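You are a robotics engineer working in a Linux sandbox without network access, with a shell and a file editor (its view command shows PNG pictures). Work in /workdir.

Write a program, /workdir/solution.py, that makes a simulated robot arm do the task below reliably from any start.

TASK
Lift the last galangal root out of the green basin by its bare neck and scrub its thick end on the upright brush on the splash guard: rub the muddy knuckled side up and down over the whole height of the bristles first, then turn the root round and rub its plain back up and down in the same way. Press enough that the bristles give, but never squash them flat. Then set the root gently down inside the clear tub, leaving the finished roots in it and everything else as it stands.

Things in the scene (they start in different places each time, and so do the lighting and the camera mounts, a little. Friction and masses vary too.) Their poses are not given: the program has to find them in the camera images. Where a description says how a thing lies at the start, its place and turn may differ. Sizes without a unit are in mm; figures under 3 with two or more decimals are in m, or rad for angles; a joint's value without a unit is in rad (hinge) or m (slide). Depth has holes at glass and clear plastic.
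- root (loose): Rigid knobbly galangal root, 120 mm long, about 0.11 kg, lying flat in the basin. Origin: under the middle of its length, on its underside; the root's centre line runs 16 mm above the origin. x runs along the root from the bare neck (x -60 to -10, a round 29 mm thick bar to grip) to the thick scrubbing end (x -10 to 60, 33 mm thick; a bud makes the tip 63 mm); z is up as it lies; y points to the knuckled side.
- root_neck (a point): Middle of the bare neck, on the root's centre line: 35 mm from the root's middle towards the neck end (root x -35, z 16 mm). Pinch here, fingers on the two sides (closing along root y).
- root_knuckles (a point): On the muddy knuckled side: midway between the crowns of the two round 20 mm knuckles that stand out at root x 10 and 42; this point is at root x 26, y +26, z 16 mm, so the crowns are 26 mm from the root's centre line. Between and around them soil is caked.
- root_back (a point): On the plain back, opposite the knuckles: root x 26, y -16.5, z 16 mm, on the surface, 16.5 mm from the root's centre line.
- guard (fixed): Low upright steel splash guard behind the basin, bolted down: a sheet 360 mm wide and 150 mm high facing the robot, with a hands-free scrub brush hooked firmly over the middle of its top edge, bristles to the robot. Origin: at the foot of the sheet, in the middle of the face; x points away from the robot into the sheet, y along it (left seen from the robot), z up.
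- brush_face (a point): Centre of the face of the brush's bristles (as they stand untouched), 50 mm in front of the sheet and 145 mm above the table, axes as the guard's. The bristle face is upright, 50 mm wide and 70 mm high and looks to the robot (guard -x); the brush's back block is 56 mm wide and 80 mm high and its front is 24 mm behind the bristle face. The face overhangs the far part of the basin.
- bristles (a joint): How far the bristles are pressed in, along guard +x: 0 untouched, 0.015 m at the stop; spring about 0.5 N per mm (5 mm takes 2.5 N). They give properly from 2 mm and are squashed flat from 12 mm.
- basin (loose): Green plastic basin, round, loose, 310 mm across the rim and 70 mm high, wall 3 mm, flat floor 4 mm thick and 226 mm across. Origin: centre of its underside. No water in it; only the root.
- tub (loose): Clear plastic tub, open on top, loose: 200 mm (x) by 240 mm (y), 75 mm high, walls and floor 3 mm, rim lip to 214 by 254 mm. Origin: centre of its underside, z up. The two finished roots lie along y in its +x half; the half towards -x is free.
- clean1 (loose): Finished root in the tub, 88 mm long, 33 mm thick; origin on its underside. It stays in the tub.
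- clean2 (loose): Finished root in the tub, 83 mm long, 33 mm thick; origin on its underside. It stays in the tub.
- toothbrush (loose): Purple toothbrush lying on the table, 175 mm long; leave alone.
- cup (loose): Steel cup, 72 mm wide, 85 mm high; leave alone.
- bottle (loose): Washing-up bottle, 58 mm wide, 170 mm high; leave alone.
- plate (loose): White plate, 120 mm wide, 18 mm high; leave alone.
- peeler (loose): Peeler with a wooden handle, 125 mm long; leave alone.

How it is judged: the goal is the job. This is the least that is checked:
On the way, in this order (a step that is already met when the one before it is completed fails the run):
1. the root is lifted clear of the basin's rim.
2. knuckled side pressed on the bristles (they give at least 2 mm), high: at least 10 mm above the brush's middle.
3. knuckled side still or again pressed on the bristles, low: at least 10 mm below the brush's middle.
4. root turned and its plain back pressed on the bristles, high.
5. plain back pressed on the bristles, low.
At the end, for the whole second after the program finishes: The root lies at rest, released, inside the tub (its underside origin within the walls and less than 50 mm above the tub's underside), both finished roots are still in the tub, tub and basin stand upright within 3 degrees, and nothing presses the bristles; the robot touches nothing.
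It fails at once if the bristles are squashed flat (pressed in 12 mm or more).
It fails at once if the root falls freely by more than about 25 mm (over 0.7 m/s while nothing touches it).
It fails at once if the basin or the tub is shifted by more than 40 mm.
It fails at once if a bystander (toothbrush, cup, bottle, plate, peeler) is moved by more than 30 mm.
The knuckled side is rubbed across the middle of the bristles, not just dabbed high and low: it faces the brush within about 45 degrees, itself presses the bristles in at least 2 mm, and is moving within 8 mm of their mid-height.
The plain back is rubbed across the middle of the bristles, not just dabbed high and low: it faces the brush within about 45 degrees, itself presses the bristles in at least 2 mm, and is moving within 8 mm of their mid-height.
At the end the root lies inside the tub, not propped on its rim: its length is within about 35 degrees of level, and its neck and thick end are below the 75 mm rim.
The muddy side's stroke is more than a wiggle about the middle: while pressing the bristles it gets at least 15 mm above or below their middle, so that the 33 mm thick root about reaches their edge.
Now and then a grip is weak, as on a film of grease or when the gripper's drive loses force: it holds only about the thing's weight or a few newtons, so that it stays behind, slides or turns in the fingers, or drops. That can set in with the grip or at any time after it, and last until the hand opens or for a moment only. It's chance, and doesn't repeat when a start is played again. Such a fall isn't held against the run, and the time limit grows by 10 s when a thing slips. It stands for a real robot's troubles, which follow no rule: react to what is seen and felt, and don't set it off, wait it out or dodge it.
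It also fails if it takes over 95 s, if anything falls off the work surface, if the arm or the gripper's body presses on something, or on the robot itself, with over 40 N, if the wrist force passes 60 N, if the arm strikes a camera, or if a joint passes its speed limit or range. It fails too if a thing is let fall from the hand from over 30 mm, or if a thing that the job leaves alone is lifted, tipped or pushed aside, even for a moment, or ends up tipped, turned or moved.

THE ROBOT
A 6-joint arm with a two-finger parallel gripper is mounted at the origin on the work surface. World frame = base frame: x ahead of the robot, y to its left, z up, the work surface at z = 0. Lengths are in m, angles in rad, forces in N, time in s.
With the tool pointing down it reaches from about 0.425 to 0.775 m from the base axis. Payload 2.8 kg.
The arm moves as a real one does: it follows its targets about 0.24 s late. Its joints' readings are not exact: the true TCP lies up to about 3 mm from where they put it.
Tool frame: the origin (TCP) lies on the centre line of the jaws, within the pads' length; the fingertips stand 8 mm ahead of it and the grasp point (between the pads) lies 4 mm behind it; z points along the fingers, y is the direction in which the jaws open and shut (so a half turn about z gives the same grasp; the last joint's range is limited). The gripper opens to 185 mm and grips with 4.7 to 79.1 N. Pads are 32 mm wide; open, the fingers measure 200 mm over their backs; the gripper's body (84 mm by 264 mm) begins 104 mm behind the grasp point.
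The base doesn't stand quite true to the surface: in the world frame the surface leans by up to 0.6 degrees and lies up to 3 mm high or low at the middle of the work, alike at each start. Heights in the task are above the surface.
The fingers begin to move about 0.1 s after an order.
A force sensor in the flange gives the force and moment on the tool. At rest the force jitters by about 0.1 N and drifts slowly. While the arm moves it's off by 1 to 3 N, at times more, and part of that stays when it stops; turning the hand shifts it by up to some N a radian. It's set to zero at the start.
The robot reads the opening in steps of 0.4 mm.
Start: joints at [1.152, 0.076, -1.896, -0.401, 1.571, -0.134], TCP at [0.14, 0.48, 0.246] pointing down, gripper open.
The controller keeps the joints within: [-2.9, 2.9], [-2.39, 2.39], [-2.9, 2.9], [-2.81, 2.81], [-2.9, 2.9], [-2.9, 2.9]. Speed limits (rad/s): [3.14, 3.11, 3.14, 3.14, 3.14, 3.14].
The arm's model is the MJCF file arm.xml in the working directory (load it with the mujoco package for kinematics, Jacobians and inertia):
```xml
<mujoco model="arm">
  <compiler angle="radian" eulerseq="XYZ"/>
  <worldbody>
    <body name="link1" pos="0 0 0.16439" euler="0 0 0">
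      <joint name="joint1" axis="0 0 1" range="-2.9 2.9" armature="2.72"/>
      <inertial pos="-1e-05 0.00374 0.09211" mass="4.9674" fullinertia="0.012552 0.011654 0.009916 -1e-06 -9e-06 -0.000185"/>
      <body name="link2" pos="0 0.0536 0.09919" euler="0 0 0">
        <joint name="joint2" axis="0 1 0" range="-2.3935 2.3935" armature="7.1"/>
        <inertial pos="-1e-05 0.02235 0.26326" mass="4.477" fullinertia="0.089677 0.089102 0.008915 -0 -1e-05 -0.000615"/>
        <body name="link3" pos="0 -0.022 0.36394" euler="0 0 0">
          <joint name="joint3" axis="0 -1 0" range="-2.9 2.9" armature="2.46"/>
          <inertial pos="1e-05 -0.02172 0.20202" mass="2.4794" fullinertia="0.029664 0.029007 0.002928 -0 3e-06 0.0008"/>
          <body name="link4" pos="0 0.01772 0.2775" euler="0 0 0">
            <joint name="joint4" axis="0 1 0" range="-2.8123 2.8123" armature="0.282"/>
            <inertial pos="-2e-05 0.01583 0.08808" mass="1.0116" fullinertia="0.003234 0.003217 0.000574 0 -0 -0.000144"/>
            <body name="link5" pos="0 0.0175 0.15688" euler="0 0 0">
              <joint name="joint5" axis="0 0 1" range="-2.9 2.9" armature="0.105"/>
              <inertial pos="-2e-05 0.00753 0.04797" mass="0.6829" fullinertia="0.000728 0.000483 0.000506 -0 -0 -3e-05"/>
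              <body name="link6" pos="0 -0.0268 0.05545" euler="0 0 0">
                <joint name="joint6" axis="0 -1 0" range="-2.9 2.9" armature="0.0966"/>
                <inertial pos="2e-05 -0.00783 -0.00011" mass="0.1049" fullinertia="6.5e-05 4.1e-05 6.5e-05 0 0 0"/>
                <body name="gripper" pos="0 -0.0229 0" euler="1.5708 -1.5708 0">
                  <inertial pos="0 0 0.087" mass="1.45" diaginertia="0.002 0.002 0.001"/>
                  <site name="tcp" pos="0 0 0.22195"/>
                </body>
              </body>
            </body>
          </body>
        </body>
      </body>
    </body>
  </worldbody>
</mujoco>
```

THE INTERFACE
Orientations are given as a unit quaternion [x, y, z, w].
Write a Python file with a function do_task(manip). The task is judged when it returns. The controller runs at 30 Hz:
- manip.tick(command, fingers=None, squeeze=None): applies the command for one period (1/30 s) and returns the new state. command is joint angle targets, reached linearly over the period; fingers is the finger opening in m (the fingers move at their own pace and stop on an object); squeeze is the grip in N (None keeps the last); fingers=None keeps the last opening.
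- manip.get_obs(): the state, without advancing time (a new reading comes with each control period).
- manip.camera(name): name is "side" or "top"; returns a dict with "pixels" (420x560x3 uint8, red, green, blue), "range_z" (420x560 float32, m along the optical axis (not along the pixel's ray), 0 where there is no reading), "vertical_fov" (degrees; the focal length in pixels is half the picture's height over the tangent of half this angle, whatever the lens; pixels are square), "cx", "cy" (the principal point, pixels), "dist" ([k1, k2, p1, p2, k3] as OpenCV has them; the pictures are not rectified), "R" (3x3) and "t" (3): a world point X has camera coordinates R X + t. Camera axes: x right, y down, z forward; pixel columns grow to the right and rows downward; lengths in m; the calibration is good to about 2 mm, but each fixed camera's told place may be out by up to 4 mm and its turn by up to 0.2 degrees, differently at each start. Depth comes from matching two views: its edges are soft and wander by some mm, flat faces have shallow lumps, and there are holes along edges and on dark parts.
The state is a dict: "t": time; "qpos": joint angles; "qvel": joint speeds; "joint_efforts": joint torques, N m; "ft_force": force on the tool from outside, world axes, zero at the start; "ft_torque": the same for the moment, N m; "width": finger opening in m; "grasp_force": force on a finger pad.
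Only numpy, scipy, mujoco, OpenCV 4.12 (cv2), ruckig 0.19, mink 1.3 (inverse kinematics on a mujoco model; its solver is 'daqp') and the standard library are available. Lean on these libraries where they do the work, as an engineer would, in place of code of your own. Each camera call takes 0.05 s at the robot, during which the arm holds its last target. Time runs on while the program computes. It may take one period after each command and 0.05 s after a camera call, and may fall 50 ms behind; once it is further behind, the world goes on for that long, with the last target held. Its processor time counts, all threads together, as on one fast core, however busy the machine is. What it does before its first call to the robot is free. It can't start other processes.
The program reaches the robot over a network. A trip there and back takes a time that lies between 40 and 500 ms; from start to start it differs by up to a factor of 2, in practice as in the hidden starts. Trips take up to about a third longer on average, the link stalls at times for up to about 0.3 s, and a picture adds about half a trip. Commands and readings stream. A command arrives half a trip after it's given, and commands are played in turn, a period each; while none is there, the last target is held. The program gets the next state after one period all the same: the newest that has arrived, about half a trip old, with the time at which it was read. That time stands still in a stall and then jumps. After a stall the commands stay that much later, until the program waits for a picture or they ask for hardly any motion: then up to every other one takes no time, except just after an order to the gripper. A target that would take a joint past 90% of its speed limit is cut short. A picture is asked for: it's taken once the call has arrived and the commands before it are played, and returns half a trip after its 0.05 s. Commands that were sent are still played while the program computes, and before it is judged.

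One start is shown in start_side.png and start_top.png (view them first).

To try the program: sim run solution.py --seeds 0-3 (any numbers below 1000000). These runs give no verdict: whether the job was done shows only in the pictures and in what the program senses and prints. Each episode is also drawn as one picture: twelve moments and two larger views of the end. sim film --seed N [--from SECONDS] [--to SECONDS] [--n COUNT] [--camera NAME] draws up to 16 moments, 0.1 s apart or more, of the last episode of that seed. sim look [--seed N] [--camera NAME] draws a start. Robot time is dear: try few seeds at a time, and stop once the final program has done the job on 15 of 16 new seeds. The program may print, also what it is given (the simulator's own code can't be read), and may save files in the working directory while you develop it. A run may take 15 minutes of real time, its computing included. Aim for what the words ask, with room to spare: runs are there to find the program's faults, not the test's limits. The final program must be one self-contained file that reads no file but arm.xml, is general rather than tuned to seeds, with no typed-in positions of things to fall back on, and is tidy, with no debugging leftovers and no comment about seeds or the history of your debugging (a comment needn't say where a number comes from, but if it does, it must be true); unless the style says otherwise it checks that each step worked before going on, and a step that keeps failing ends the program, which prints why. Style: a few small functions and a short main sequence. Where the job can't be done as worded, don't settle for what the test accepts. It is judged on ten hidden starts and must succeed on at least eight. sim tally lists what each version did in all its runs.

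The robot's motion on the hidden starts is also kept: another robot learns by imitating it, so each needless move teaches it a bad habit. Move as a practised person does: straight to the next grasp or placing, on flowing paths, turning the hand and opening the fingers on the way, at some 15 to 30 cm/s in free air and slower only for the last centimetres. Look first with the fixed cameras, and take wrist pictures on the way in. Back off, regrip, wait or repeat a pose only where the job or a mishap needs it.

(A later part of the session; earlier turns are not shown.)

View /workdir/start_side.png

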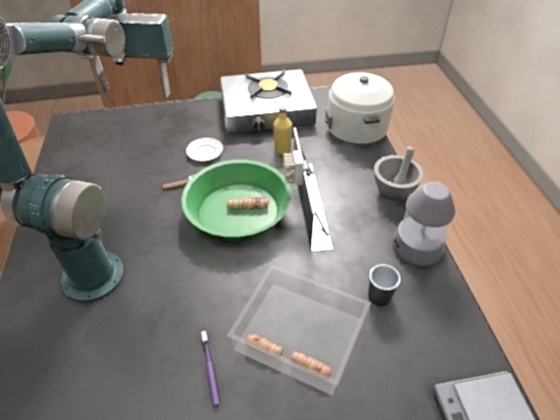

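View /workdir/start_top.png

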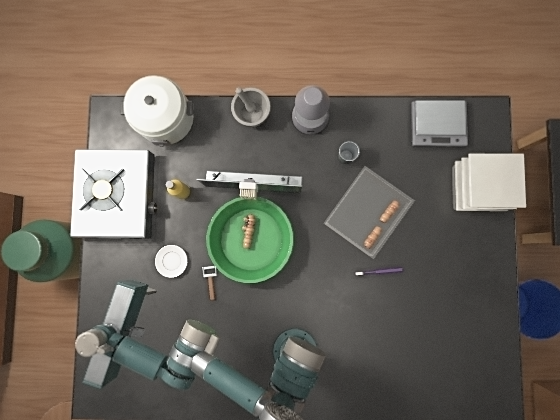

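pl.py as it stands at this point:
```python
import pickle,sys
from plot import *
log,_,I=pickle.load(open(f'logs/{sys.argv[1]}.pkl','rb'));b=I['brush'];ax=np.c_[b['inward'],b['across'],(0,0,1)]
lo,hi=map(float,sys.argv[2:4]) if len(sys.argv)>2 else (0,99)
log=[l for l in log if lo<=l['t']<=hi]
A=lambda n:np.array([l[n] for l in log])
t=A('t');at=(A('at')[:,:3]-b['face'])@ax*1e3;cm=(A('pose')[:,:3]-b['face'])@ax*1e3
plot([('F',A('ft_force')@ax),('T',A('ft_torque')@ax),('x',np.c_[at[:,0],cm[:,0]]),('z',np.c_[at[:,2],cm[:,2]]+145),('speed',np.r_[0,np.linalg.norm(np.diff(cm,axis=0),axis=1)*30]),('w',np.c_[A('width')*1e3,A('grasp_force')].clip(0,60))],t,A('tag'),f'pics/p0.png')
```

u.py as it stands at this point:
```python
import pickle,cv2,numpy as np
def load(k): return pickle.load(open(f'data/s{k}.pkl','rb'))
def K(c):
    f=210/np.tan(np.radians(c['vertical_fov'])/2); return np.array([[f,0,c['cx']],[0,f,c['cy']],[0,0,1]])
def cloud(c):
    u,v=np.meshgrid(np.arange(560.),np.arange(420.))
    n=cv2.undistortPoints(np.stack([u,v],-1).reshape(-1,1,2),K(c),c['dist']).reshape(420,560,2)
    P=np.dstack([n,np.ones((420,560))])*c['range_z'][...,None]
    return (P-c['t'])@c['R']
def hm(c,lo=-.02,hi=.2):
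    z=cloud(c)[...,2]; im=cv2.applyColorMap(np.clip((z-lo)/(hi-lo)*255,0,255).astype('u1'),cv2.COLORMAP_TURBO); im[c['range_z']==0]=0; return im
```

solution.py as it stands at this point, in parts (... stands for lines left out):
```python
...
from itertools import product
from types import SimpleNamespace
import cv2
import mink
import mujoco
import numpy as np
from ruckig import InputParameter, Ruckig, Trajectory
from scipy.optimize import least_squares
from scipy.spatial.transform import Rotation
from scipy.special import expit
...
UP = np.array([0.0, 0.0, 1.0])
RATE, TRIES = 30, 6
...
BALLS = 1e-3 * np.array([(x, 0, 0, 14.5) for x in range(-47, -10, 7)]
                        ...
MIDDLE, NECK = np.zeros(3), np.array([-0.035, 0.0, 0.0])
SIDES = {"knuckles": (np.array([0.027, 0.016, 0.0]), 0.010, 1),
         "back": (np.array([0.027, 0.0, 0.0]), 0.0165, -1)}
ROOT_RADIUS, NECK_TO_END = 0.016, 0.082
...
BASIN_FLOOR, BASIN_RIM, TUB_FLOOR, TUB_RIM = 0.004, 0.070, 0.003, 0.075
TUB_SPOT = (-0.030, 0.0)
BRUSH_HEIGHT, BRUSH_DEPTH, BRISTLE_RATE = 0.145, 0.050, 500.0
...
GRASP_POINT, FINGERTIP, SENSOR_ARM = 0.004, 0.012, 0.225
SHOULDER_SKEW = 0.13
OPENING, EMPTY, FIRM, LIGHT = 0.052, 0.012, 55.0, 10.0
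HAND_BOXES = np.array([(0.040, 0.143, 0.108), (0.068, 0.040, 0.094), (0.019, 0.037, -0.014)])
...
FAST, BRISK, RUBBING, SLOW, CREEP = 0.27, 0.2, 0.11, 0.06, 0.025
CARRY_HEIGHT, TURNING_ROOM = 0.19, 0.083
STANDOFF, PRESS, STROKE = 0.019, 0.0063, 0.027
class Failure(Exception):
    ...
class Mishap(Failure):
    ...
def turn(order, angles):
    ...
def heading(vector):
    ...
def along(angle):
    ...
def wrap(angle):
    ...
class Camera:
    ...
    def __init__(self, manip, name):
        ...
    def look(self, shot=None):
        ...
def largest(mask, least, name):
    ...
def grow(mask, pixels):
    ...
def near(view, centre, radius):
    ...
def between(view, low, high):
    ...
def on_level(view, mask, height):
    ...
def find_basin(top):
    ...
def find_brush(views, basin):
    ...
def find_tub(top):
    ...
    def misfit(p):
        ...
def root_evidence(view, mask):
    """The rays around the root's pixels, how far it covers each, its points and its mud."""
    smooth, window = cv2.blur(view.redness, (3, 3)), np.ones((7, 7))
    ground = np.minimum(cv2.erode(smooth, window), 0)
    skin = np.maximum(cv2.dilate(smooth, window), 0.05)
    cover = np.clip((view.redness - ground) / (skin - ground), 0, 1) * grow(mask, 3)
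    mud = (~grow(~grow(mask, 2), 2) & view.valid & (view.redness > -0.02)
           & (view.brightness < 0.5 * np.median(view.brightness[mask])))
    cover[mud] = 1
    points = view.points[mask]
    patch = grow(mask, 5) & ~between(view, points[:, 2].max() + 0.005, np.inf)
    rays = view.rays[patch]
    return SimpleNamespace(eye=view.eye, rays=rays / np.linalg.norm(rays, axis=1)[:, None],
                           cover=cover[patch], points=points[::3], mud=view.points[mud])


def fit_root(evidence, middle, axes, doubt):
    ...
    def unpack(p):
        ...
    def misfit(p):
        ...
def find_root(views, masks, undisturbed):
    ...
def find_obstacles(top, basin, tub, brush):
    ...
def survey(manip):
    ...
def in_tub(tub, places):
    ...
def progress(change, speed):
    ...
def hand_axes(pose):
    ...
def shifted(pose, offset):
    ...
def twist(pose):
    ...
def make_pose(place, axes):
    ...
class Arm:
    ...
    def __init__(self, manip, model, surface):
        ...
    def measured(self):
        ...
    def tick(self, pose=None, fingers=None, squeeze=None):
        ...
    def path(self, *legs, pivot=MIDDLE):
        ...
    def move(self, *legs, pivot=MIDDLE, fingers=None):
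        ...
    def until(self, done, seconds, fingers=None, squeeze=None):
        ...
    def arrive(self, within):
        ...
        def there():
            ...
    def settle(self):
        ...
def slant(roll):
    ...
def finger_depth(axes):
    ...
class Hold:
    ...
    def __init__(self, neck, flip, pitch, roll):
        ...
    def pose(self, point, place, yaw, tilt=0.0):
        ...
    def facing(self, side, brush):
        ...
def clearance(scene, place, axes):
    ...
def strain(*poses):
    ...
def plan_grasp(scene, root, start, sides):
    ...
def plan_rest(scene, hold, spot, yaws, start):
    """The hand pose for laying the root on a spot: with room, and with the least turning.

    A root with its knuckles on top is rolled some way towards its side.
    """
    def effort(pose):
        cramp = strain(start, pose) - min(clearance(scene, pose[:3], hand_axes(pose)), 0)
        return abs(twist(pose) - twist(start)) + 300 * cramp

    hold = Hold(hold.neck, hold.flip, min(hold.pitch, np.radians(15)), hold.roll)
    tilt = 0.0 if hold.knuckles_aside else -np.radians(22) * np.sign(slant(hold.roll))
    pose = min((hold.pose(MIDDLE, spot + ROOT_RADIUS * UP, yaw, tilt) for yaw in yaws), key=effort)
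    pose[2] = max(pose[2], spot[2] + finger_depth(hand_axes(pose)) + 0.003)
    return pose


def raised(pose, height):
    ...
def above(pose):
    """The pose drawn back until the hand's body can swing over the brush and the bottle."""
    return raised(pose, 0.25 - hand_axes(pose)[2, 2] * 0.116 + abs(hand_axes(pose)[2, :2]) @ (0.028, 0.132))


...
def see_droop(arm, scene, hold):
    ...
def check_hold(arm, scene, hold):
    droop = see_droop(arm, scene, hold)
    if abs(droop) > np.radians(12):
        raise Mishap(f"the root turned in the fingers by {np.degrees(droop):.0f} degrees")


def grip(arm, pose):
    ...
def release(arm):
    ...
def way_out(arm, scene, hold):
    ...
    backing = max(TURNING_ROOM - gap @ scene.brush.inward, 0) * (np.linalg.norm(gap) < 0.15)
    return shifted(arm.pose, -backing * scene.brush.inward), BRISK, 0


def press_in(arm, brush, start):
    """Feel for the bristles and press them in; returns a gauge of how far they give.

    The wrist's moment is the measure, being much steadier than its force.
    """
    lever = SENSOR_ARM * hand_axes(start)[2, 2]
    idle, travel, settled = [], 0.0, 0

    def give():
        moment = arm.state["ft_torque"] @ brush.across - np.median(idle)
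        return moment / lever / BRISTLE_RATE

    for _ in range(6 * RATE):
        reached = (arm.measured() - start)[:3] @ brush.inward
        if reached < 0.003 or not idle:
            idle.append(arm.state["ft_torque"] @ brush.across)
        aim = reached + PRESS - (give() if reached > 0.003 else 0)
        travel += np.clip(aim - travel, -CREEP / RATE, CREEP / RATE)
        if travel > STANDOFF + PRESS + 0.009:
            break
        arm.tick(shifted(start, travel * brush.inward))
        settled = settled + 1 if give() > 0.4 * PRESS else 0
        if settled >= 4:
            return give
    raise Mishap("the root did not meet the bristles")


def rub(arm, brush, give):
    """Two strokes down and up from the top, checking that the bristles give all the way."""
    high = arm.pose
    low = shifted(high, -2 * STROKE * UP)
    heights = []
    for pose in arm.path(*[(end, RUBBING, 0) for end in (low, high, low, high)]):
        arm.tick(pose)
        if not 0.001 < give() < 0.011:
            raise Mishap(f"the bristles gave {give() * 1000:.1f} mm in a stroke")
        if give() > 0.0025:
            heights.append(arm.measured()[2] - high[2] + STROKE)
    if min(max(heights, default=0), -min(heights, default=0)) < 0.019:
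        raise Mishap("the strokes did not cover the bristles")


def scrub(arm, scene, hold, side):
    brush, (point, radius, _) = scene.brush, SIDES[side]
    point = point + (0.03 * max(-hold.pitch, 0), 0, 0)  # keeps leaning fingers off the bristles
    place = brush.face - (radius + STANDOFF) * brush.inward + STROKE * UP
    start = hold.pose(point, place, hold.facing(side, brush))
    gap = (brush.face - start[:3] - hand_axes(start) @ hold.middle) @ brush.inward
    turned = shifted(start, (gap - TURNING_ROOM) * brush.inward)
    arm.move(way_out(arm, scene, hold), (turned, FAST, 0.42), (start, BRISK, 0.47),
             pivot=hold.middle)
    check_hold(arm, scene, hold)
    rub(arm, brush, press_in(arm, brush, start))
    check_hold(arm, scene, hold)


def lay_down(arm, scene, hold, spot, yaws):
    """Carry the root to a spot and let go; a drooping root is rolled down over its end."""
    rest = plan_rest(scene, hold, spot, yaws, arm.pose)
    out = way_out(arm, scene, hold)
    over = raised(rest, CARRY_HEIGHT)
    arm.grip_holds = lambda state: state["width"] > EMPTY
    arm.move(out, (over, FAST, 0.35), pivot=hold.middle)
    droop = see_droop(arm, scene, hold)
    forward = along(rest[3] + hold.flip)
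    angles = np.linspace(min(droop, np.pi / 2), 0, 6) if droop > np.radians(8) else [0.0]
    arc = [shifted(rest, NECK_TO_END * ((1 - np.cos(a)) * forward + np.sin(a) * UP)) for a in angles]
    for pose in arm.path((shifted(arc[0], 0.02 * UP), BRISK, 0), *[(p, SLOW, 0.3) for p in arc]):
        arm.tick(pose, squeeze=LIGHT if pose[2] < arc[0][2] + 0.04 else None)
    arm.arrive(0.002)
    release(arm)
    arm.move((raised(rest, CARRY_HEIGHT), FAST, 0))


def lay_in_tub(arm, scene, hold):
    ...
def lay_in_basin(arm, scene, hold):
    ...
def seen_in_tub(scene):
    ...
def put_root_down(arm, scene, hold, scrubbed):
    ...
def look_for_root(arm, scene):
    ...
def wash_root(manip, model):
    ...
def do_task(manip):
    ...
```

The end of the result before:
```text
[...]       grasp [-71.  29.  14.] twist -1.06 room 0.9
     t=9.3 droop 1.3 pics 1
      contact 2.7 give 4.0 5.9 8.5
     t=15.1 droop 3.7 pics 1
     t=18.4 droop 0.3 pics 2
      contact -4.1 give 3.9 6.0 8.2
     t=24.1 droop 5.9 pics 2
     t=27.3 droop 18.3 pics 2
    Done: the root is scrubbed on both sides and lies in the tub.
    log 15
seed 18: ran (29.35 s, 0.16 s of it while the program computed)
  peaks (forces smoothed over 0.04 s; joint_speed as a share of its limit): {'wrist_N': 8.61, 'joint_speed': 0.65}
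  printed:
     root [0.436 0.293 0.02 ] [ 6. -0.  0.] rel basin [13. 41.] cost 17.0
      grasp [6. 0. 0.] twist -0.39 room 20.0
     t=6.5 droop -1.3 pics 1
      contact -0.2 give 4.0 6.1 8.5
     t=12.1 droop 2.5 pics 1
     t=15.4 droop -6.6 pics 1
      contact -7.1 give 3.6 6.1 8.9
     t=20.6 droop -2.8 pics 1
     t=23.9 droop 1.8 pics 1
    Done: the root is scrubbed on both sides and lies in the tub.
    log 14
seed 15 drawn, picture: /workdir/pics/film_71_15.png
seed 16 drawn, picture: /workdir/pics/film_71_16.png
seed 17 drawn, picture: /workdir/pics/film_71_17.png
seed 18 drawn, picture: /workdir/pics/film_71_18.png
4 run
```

```bash
cd /workdir; cat > rel.py <<'E'
import pickle,sys,numpy as np
for k in sys.argv[1:]:
    L,P,I=pickle.load(open(f'logs/{k}.pkl','rb'))
    i=max(j for j,l in enumerate(L) if l['grasp_force']>3)
    F=np.array([l['ft_force'][2] for l in L]);print(k,'Fz before open',(F[i-9:i+1:3]-F[i+3:i+8].mean()).round(1),'z err',round((L[i]['at'][2]-L[i-5]['pose'][2])*1e3,1),'last pics',[n for n,_ in P[I['droops'][-1][1]:]])
E
python rel.py 3 4 6 7 8 9 10 11 12 13 14 15; python pl.py 15
```

View /workdir/pics/film_71_17.png

View /workdir/pics/p0.png

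```text
3 Fz before open [-1.4 -1.4 -1.1 -0.7] z err 0.8 last pics ['side']
4 Fz before open [-0.7 -1.  -1.2 -1.5] z err 0.5 last pics ['side']
6 Fz before open [ 9.1 10.4 10.5 10.5] z err 2.1 last pics ['side']
7 Fz before open [3.9 4.7 7.9 8.2] z err 2.1 last pics ['side']
8 Fz before open [-1.6 -1.3 -1.2 -1.1] z err 0.6 last pics ['side']
9 Fz before open [1.2 1.7 1.6 1.6] z err 0.8 last pics ['side']
10 Fz before open [-1.7 -1.3 -1.6 -0.3] z err 0.7 last pics ['side']
11 Fz before open [-1.8 -1.1 -0.4  0.4] z err 0.8 last pics ['side']
12 Fz before open [-1.8 -1.1 -0.9 -1.3] z err 0.8 last pics ['side']
13 Fz before open [-1.3 -1.3 -1.1 -1.4] z err 0.8 last pics ['side']
14 Fz before open [7.3 8.3 8.3 8.6] z err 2.0 last pics ['side']
15 Fz before open [0.4 0.1 1.3 1.8] z err 0.6 last pics ['side']
```

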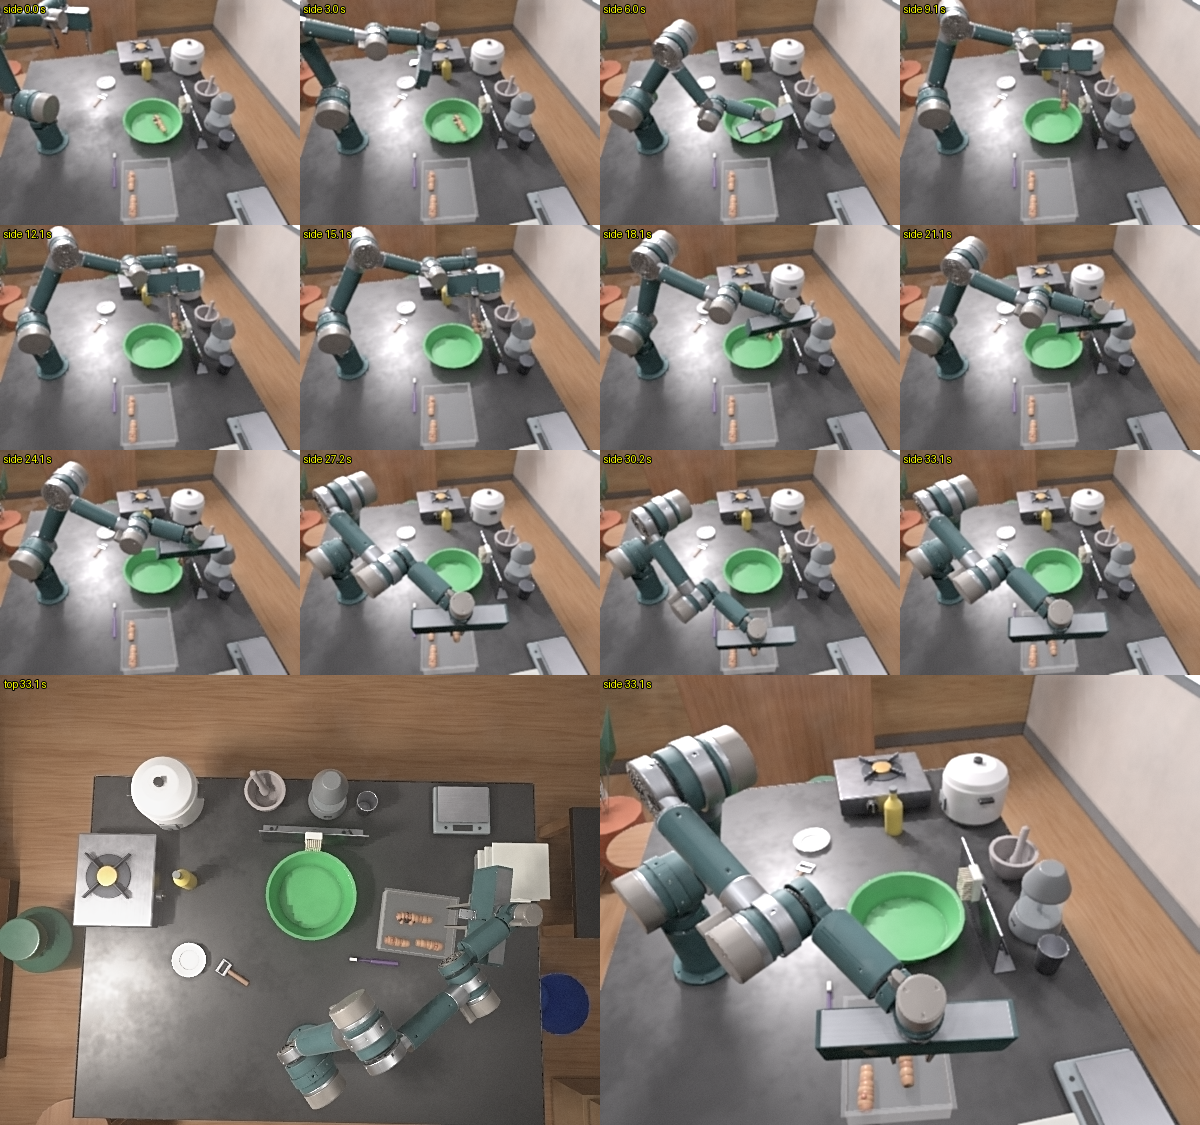

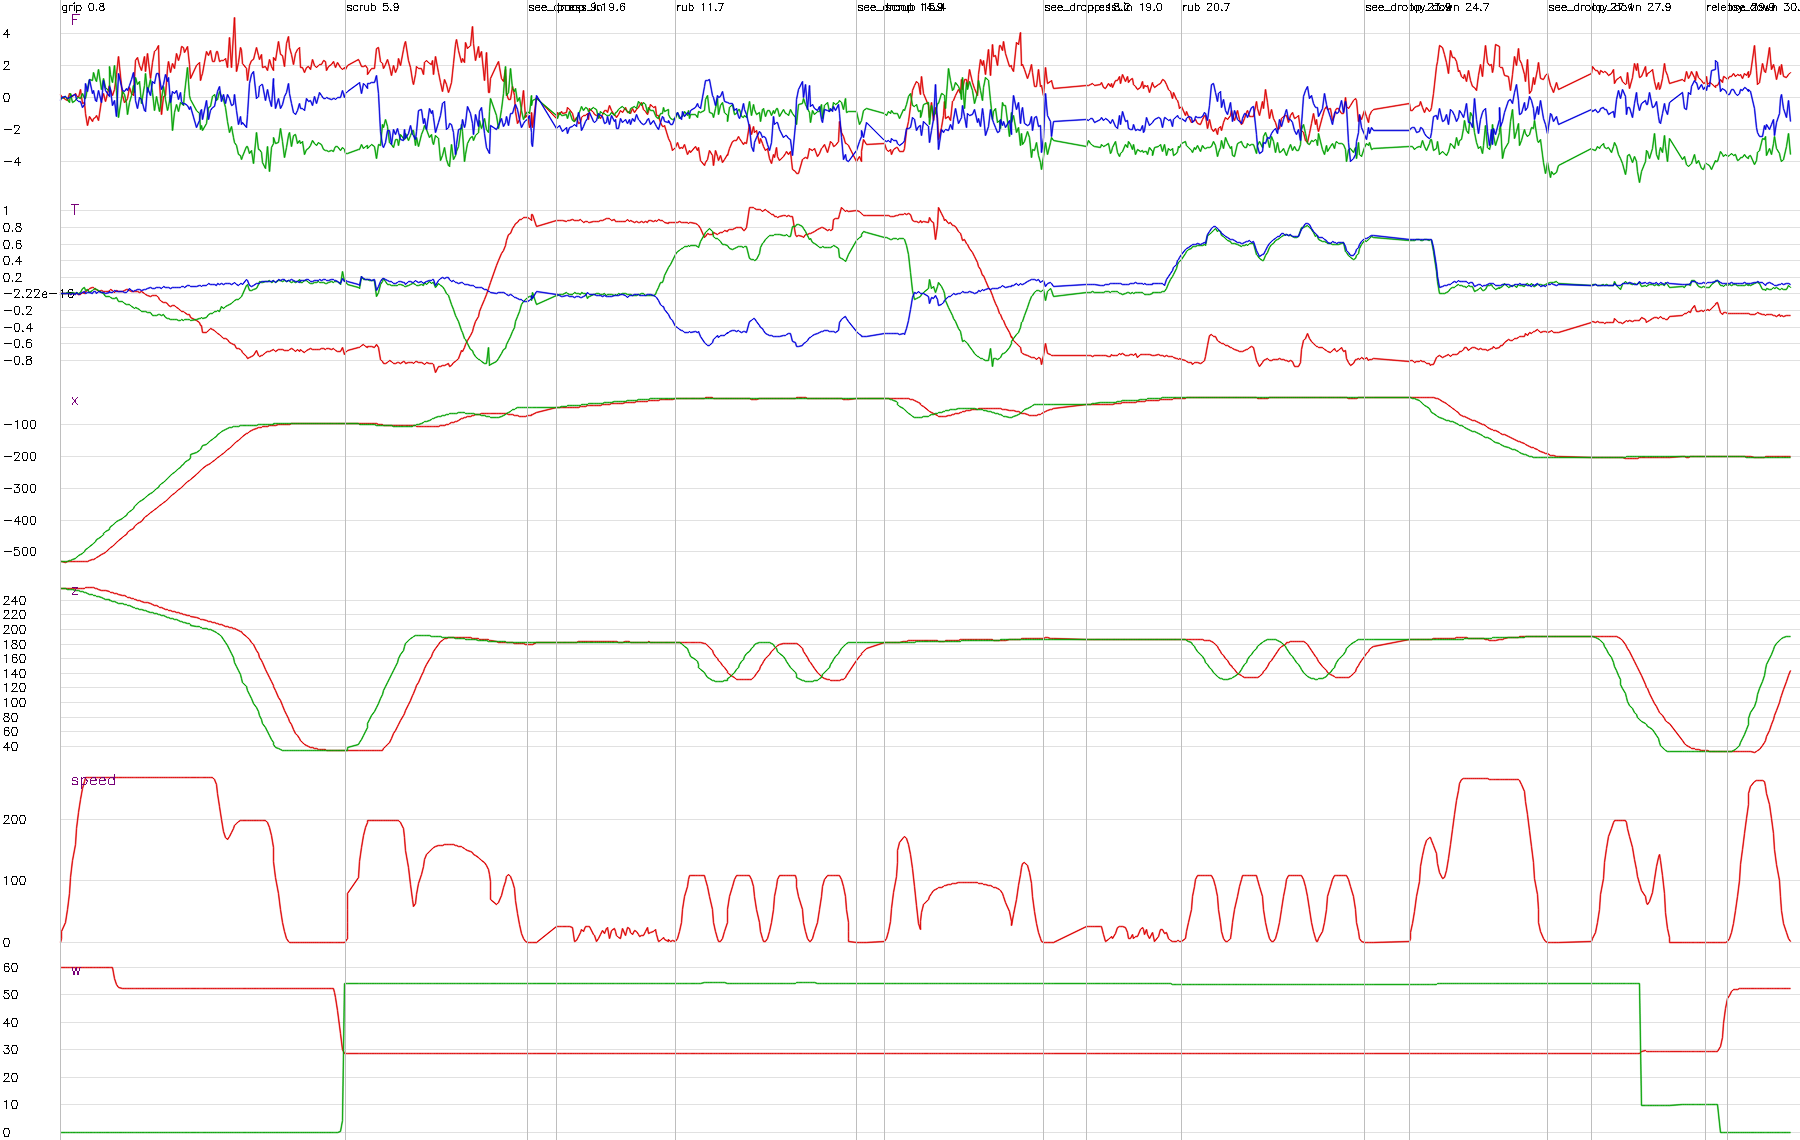

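```bash
cd /workdir; python - <<'E'
s=open('solution.py').read()
def R(a,b):
    global s
    assert s.count(a)==1,a
    s=s.replace(a,b)
R("if abs(droop) > np.radians(12):","if abs(droop) > np.radians(15):")
R("""        aim = reached + PRESS - (give() if reached > 0.003 else 0)
        travel += np.clip(aim - travel, -CREEP / RATE, CREEP / RATE)
""","""        pressed = give() if reached > 0.003 else 0.0
        aim = max(reached + PRESS - pressed, 0.012 if pressed < 0.001 else 0.0)
        travel += np.clip((aim - travel) / 2, -CREEP / RATE, CREEP / RATE)
""")
R("settled = settled + 1 if give() > 0.4 * PRESS else 0","settled = settled + 1 if pressed > 0.4 * PRESS else 0")
R("""    The wrist's moment is the measure, being much steadier than its force.
""","""    The wrist's moment is the measure, being much steadier than its force. Near the bristles
    the target stays within PRESS of the last reading, so that lag cannot squash them.
""")
R("def rub(arm, brush, give):","def rub(arm, give):")
R("""    heights = []
""","""    felt = []
""")
R("""        if give() > 0.0025:
            heights.append(arm.measured()[2] - high[2] + STROKE)
    if min(max(heights, default=0), -min(heights, default=0)) < 0.019:
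        raise Mishap("the strokes did not cover the bristles")
""","""        felt.append((arm.measured()[2] - high[2] + STROKE, give()))
    heights, gives = np.transpose(felt)
    pressing = heights[gives > 0.0025]
    if min(pressing.max(initial=0), -pressing.min(initial=0)) < 0.019:
        raise Mishap("the strokes did not cover the bristles")
    return heights, gives
""")
R("""    rub(arm, brush, press_in(arm, brush, start))
    check_hold(arm, scene, hold)
""","""    heights, gives = np.multiply(rub(arm, press_in(arm, brush, start)), 1000)
    check_hold(arm, scene, hold)
    print(f"Rubbed the {side} from {heights.min():+.0f} to {heights.max():+.0f} mm; "
          f"the bristles gave {gives.min():.1f} to {gives.max():.1f} mm.")
""")
R("""    angles = np.linspace(min(droop, np.pi / 2), 0, 6) if droop > np.radians(8) else [0.0]
    arc = [shifted(rest, NECK_TO_END * ((1 - np.cos(a)) * forward + np.sin(a) * UP)) for a in angles]
""","""    angles = np.linspace(droop, 0, 2 + int(droop / 0.4)) if droop > np.radians(8) else [0.0]
    arc = [shifted(rest, NECK_TO_END * ((1 - np.cos(a)) * forward + np.sin(a) * UP))
           for a in angles]
""")
R("""    droop = see_droop(arm, scene, hold)
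    forward""","""    droop = min(see_droop(arm, scene, hold), np.pi / 2)
    forward""")
R("spot + ROOT_RADIUS * UP, yaw, tilt) for yaw in yaws), key=effort)","place, yaw, tilt) for yaw in yaws), key=effort)")
R("    tilt = 0.0 if","    place = spot + (ROOT_RADIUS - 0.001) * UP\n    tilt = 0.0 if")
R("""    return raised(pose, 0.25 - hand_axes(pose)[2, 2] * 0.116 + abs(hand_axes(pose)[2, :2]) @ (0.028, 0.132))""",
"""    underside = abs(hand_axes(pose)[2]) @ (-0.028, -0.132, 0.116)
    return raised(pose, 0.25 - underside)""")
open('solution.py','w').write(s)
s=open('devtail.py').read()
a=s.index("_rub=rub");b=s.index("class M:")
s=s[:a]+'''_pi=press_in
def press_in(arm,brush,s):
    g=_pi(arm,brush,s);print(f"  contact {((arm.pose-s)[:3]@brush.inward-PRESS-STANDOFF)*1e3:.1f}");return g
'''+s[b:]
open('devtail.py','w').write(s)
E
(cat solution.py devtail.py fault_drop.py; echo "WHERE,WHEN='lay_down',48") > dev.py; sim run dev.py --seeds 18-19 &
(cat solution.py devtail.py fault_drop.py; echo "WHERE,WHEN='lay_down',66") > dev2.py; sim run dev2.py --seeds 20 >o2 &
(cat solution.py devtail.py fault_drop.py; echo "WHERE,WHEN='scrub',3") > dev3.py; sim run dev3.py --seeds 21 >o3; wait; cat o2 o3
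```

```text
seed 18: ran (82.0 s, 2.58 s of it while the program computed)
  peaks (forces smoothed over 0.04 s; joint_speed as a share of its limit): {'wrist_N': 5.97, 'joint_speed': 0.65}
  printed:
     root [0.436 0.293 0.02 ] [ 6. -0.  0.] rel basin [13. 41.] cost 17.0
      grasp [6. 0. 0.] twist -0.39 room 20.0
     t=6.5 droop 0.7 pics 1
      contact -0.2
     t=12.0 droop 1.6 pics 1
    Rubbed the knuckles from -25 to +27 mm; the bristles gave 4.1 to 8.7 mm.
     t=15.3 droop -6.3 pics 1
      contact -6.7
     t=20.3 droop -4.0 pics 1
    Rubbed the back from -25 to +27 mm; the bristles gave 3.7 to 9.0 mm.
      inject drop 22.175
    Mishap: the grip gave way.
     root [ 0.481 -0.158  0.015] [169.   2. 172.] rel basin [  57. -409.] cost 124.9
      grasp [-11.   0.   0.] twist 0.24 room 20.0
    Mishap: the fingers got no firm grip on the neck.
     root [ 0.482 -0.158  0.014] [170.   2. 177.] rel basin [  58. -408.] cost 120.4
      grasp [-10.   0.   0.] twist 0.26 room 20.0
    Mishap: the fingers got no firm grip on the neck.
     root [ 0.482 -0.158  0.014] [171.   2. 174.] rel basin [  59. -409.] cost 127.1
      grasp [-9.  0.  0.] twist 0.27 room 20.0
    Mishap: the fingers got no firm grip on the neck.
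     root [ 0.482 -0.158  0.015] [172.   1. 174.] rel basin [  58. -409.] cost 121.6
      grasp [-8.  0.  0.] twist 0.29 room 20.0
    Mishap: the fingers got no firm grip on the neck.
     root [ 0.482 -0.158  0.015] [171.   2. 175.] rel basin [  58. -409.] cost 125.4
      grasp [-9.  0.  0.] twist 0.28 room 20.0
    Mishap: the fingers got no firm grip on the neck.
    Stopped: the job was not done in 6 tries.
    log 19
seed 19: stopped at 8.41 s: the force at the wrist passed 60 N (8.41 s, 0.15 s of it while the program computed)
  peaks (forces smoothed over 0.04 s; joint_speed as a share of its limit): {'wrist_N': 61.58, 'joint_speed': 0.27}
  printed:
     root [0.502 0.122 0.02 ] [-15.  -0.  -0.] rel basin [ -5. -17.] cost 19.7
      grasp [-15.   0.   0.] twist -0.4 room 20.0
    Mishap: the grip gave way.
     t=6.7 droop 5.5 pics 1
      inject drop 7.7333
    Stopped: the hand ran into something.
    log 16
seed 18 drawn, picture: /workdir/pics/film_75_18.png
seed 19 drawn, picture: /workdir/pics/film_75_19.png
2 run
seed 20: ran (30.6 s, 0.4 s of it while the program computed)
  peaks (forces smoothed over 0.04 s; joint_speed as a share of its limit): {'wrist_N': 4.28, 'joint_speed': 0.66}
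  printed:
     root [0.48  0.018 0.02 ] [35. -0. -0.] rel basin [33. -3.] cost 17.6
      grasp [35.  0.  0.] twist 0.75 room 20.0
     t=7.5 droop -0.1 pics 1
      contact -2.8
     t=12.7 droop 2.8 pics 1
    Rubbed the knuckles from -25 to +27 mm; the bristles gave 3.6 to 8.6 mm.
     t=15.9 droop 0.3 pics 2
      contact 0.8
     t=21.4 droop 3.2 pics 2
    Rubbed the back from -25 to +27 mm; the bristles gave 3.8 to 9.3 mm.
      inject drop 23.975
     t=24.4 droop 83.2 pics 1
    Mishap: the grip gave way.
    Done: the root is scrubbed on both sides and lies in the tub.
    log 18
seed 20 drawn, picture: /workdir/pics/film_72_20.png
1 run
seed 21: stopped at 8.70 s: the force at the wrist passed 60 N (8.7 s, 0.16 s of it while the program computed)
  peaks (forces smoothed over 0.04 s; joint_speed as a share of its limit): {'wrist_N': 60.5, 'joint_speed': 0.21}
  printed:
     root [0.495 0.189 0.02 ] [-171.    0.   -0.] rel basin [21. -8.] cost 18.8
      grasp [9. 0. 0.] twist -0.06 room 1.3
      inject drop 4.5417
    Mishap: the grip gave way.
     t=6.7 droop 13.0 pics 1
    Stopped: the hand ran into something.
    log 17
seed 21 drawn, picture: /workdir/pics/film_74_21.png
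1 run
```

```bash
cd /workdir; python pl.py 16; cp pics/p0.png pics/p1.png; python pl.py 17; python -c "
import cv2,numpy as np
cv2.imwrite('pics/p0.png',cv2.resize(np.hstack([cv2.imread('pics/p1.png'),cv2.imread('pics/p0.png')]),None,fx=.55,fy=.8,interpolation=cv2.INTER_AREA))"; python refit.py 18 19; sim film --seed 21 --from 4.4 --to 8.7 --n 12
```

View /workdir/pics/p0.png

View /workdir/pics/r.png

```text
0 18 9 cpu 0.63 [152.3   1.4  -4.3] [48.9 49.5 60.2 58.1 93.9 94.5 93.9 94. ] [  -4.   -2.  123. -170.  -34.   77.  130.  142.]
1 19 6 cpu 0.96 [168.9   2.3 172.3] [133.9 134.  125.4 124.9 134.1 135.  139.8 139. ] [ 10.  11. 170. 172.   6.   7. 176. 178.]
2 19 8 cpu 1.05 [169.6   1.9 176.6] [127.7 128.2 120.8 120.4 130.3 130.9 137.8 137. ] [  5.   7. 176. 177.   4.   5. 175. 179.]
3 19 10 cpu 0.86 [170.6   2.4 173.8] [135.5 135.9 127.5 127.1 132.  132.4 136.1 135.5] [  13.   15.  174.  174.    6.    8.  178. -176.]
4 19 12 cpu 0.91 [171.8   1.2 174.1] [129.9 130.3 122.  121.6 129.9 130.6 135.3 134.8] [   9.   12.  174.  174.    4.    7.  176. -179.]
5 19 14 cpu 0.83 [171.3   1.9 174.7] [133.  133.4 125.8 125.4 135.6 136.  141.4 140.9] [  8.  11. 173. 175.   7.   8. 172. 176.]
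6 19 16 cpu 0.80 [171.4   1.5 171.8] [120.7 121.2 114.2 113.8 122.5 123.  127.2 126.6] [  8.  10. 171. 172.   4.   7. 174. 180.]
picture: /workdir/pics/part_1_21.png
```

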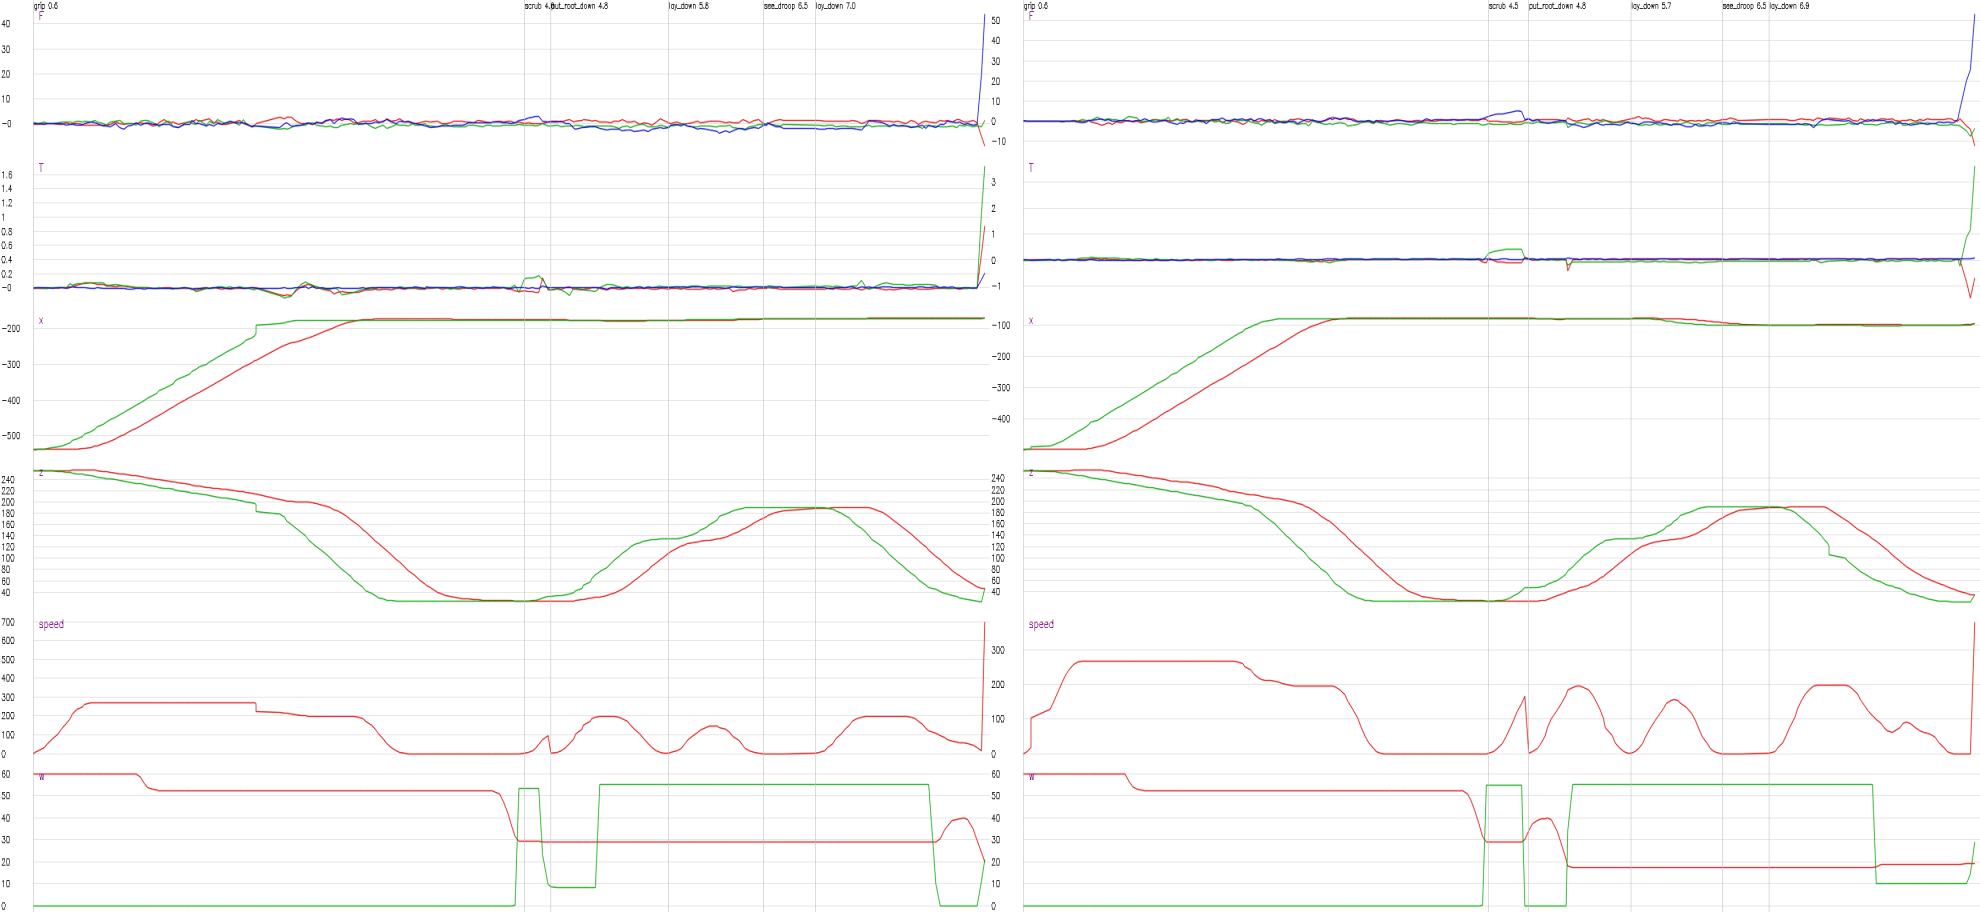

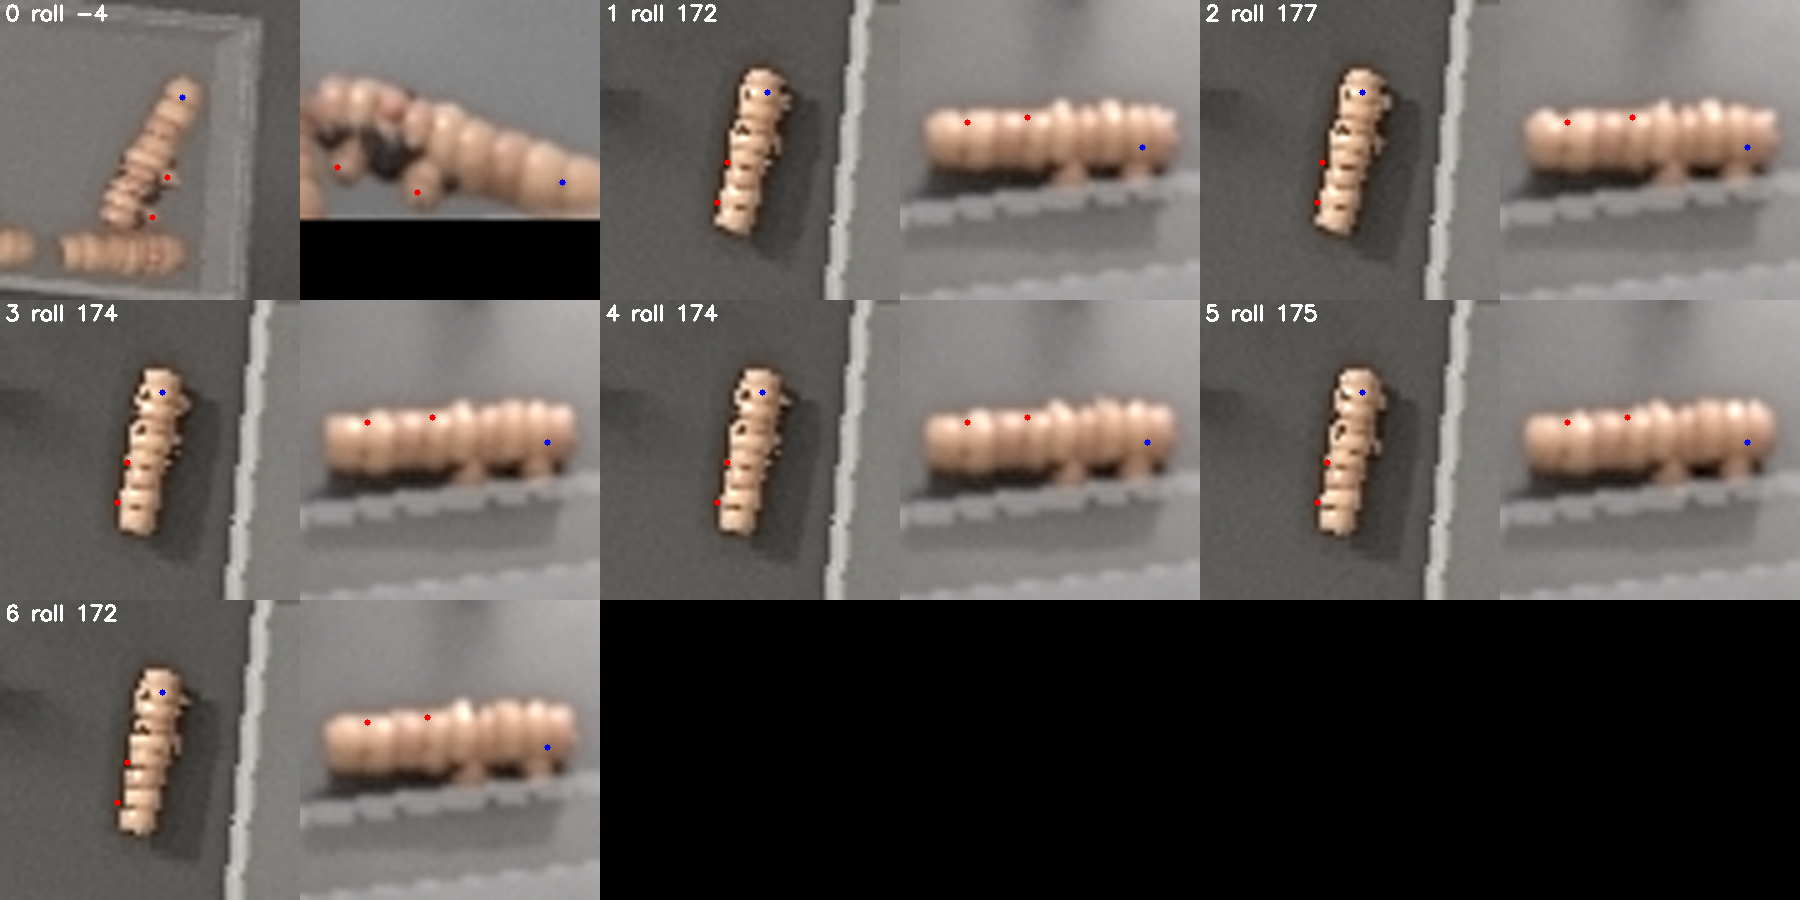

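```bash
cd /workdir; cat > scan2.py <<'E'
import pickle,sys,re,os
import numpy as np
from u import load
from multiprocessing import Pool
src=open('solution.py').read()
truth={(2,3):(-78,90),(3,4):(-60,0),(3,7):(-64,180),(4,6):(90,180),(5,3):(-47,180),(5,7):(40,90),(5,11):(27,90),(5,14):(30,50),(5,17):(31,0),(6,3):(-107,180),(6,7):(37,0),(6,10):(-80,180),(7,3):(-66,0),(7,6):(-84,0),(7,9):(-81,180),(18,9):(152,0),(19,6):(-11,195),(19,10):(-11,195),(19,16):(-11,195)}
def run(v):
    s=src
    old=s[s.index("    smooth, window = cv2.blur"):s.index("    mud = (~grow")]
    s=s.replace(old,f"""    ch={v[0]}
    smooth, window = cv2.blur(ch, (3, 3)), np.ones((7, 7))
    ground = np.minimum(cv2.erode(smooth, window), 0)
    skin = np.maximum(cv2.dilate(smooth, window), {v[1]})
    cover = np.clip((ch - ground) / (skin - ground), 0, 1) * grow(mask, 3)
""")
    g={};exec(s,g);G=type('G',(),g);FITS=[];f0=g['fit_root']
    def fr(*a): r=f0(*a);FITS.append(r);return r
    g['fit_root']=fr;o=[]
    for (k,i),(h,r) in truth.items():
        L,P,I=pickle.load(open(f'logs/{k}.pkl','rb'))
        class F:
            def camera(s,n): return [c for m,c in P if m==n][0]
        sc=g['survey'](F());views=[c.look(P[i+j][1]) for j,c in enumerate(sc.cameras)]
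        fresh = [w.tan & ~old & G.between(w, 0, 0.12) for w, old in zip(views, sc.others)]
        centre = views[0].points[G.largest(fresh[0], 60, "root")].mean(0);FITS.clear()
        b=G.find_root(views,[m & G.near(w, centre, 0.08) for w, m in zip(views, fresh)],False)
        E=np.array([np.degrees(G.wrap(G.Rotation.from_matrix(f.axes).as_euler('ZYX')[[0,2]]-np.radians([h,r]))) for f in FITS]);c=np.array([f.cost for f in FITS]);ok=abs(E[:,0])<40
        o.append(f'{c.min():.0f}/{c[~ok].min()-c[ok].min():.0f}/{E[c.argmin(),1]:.0f}')
    M=[]
    for k in range(42):
        d=load(k)
        class F:
            def camera(s,n): return d[n][0]
        FITS.clear();g['survey'](F());M.append(FITS[0].cost-FITS[1].cost)
    return f'{v}\n'+' '.join(o)+f'\n start {np.sort(np.abs(M))[:3].round()} '+''.join('+-'[int(m<0)] for m in M)
for l in Pool(4).map(run,[('view.redness',.05),('view.redness*(view.brightness+20)',12),('view.redness*(view.brightness+20)/cv2.GaussianBlur(view.brightness+20,(0,0),1.5)',.05),('view.redness*(view.brightness+20)/cv2.dilate(view.brightness+20,np.ones((5,5)))',.04)]):print(l)
E
OMP_NUM_THREADS=1 python scan2.py
```

```text
('view.redness', 0.05)
22/6/18 16/10/-8 15/16/-3 12/10/4 15/15/3 13/5/28 13/14/-13 13/14/-10 14/12/7 13/15/6 13/10/-3 17/14/3 17/10/5 15/9/-1 17/7/-2 49/45/-4 125/-9/-23 127/-5/-21 114/-9/-23
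 start [11. 11. 11.] --+++++---++--+-+-+-++--+--+-+++-+++-++-+-
('view.redness*(view.brightness+20)', 12)
21/10/17 19/10/-6 19/16/3 14/9/2 17/14/3 19/6/28 18/14/-7 18/14/-8 19/10/0 16/14/3 15/10/-3 20/14/3 18/8/0 17/9/-1 18/8/-3 33/48/-1 102/-7/-14 100/-1/-9 91/-4/-11
 start [ 9. 10. 10.] --+++++---++--+-+-+-++--+--+-+++-+++-++-+-
('view.redness*(view.brightness+20)/cv2.GaussianBlur(view.brightness+20,(0,0),1.5)', 0.05)
19/7/17 15/10/-8 14/16/-5 12/10/5 15/15/2 13/5/32 13/14/-13 13/13/-10 14/12/7 13/14/7 12/10/-3 17/14/2 16/10/5 15/9/-2 17/8/-3 39/48/-2 117/-8/-21 117/-2/-18 106/-7/-20
 start [11. 11. 11.] --+++++---++--+-+-+-++--+--+-+++-+++-++-+-
('view.redness*(view.brightness+20)/cv2.dilate(view.brightness+20,np.ones((5,5)))', 0.04)
27/7/18 20/11/-4 22/17/1 16/10/3 25/16/8 17/5/41 17/13/-16 18/13/-14 20/11/8 18/15/3 17/11/-3 25/15/4 26/9/8 21/10/-1 25/8/-1 39/47/-2 117/-8/-18 118/-3/-16 106/-7/-15
 start [10. 11. 11.] --+++++---++--+-+-+-++--+--+-+++-+++-++-+-
```

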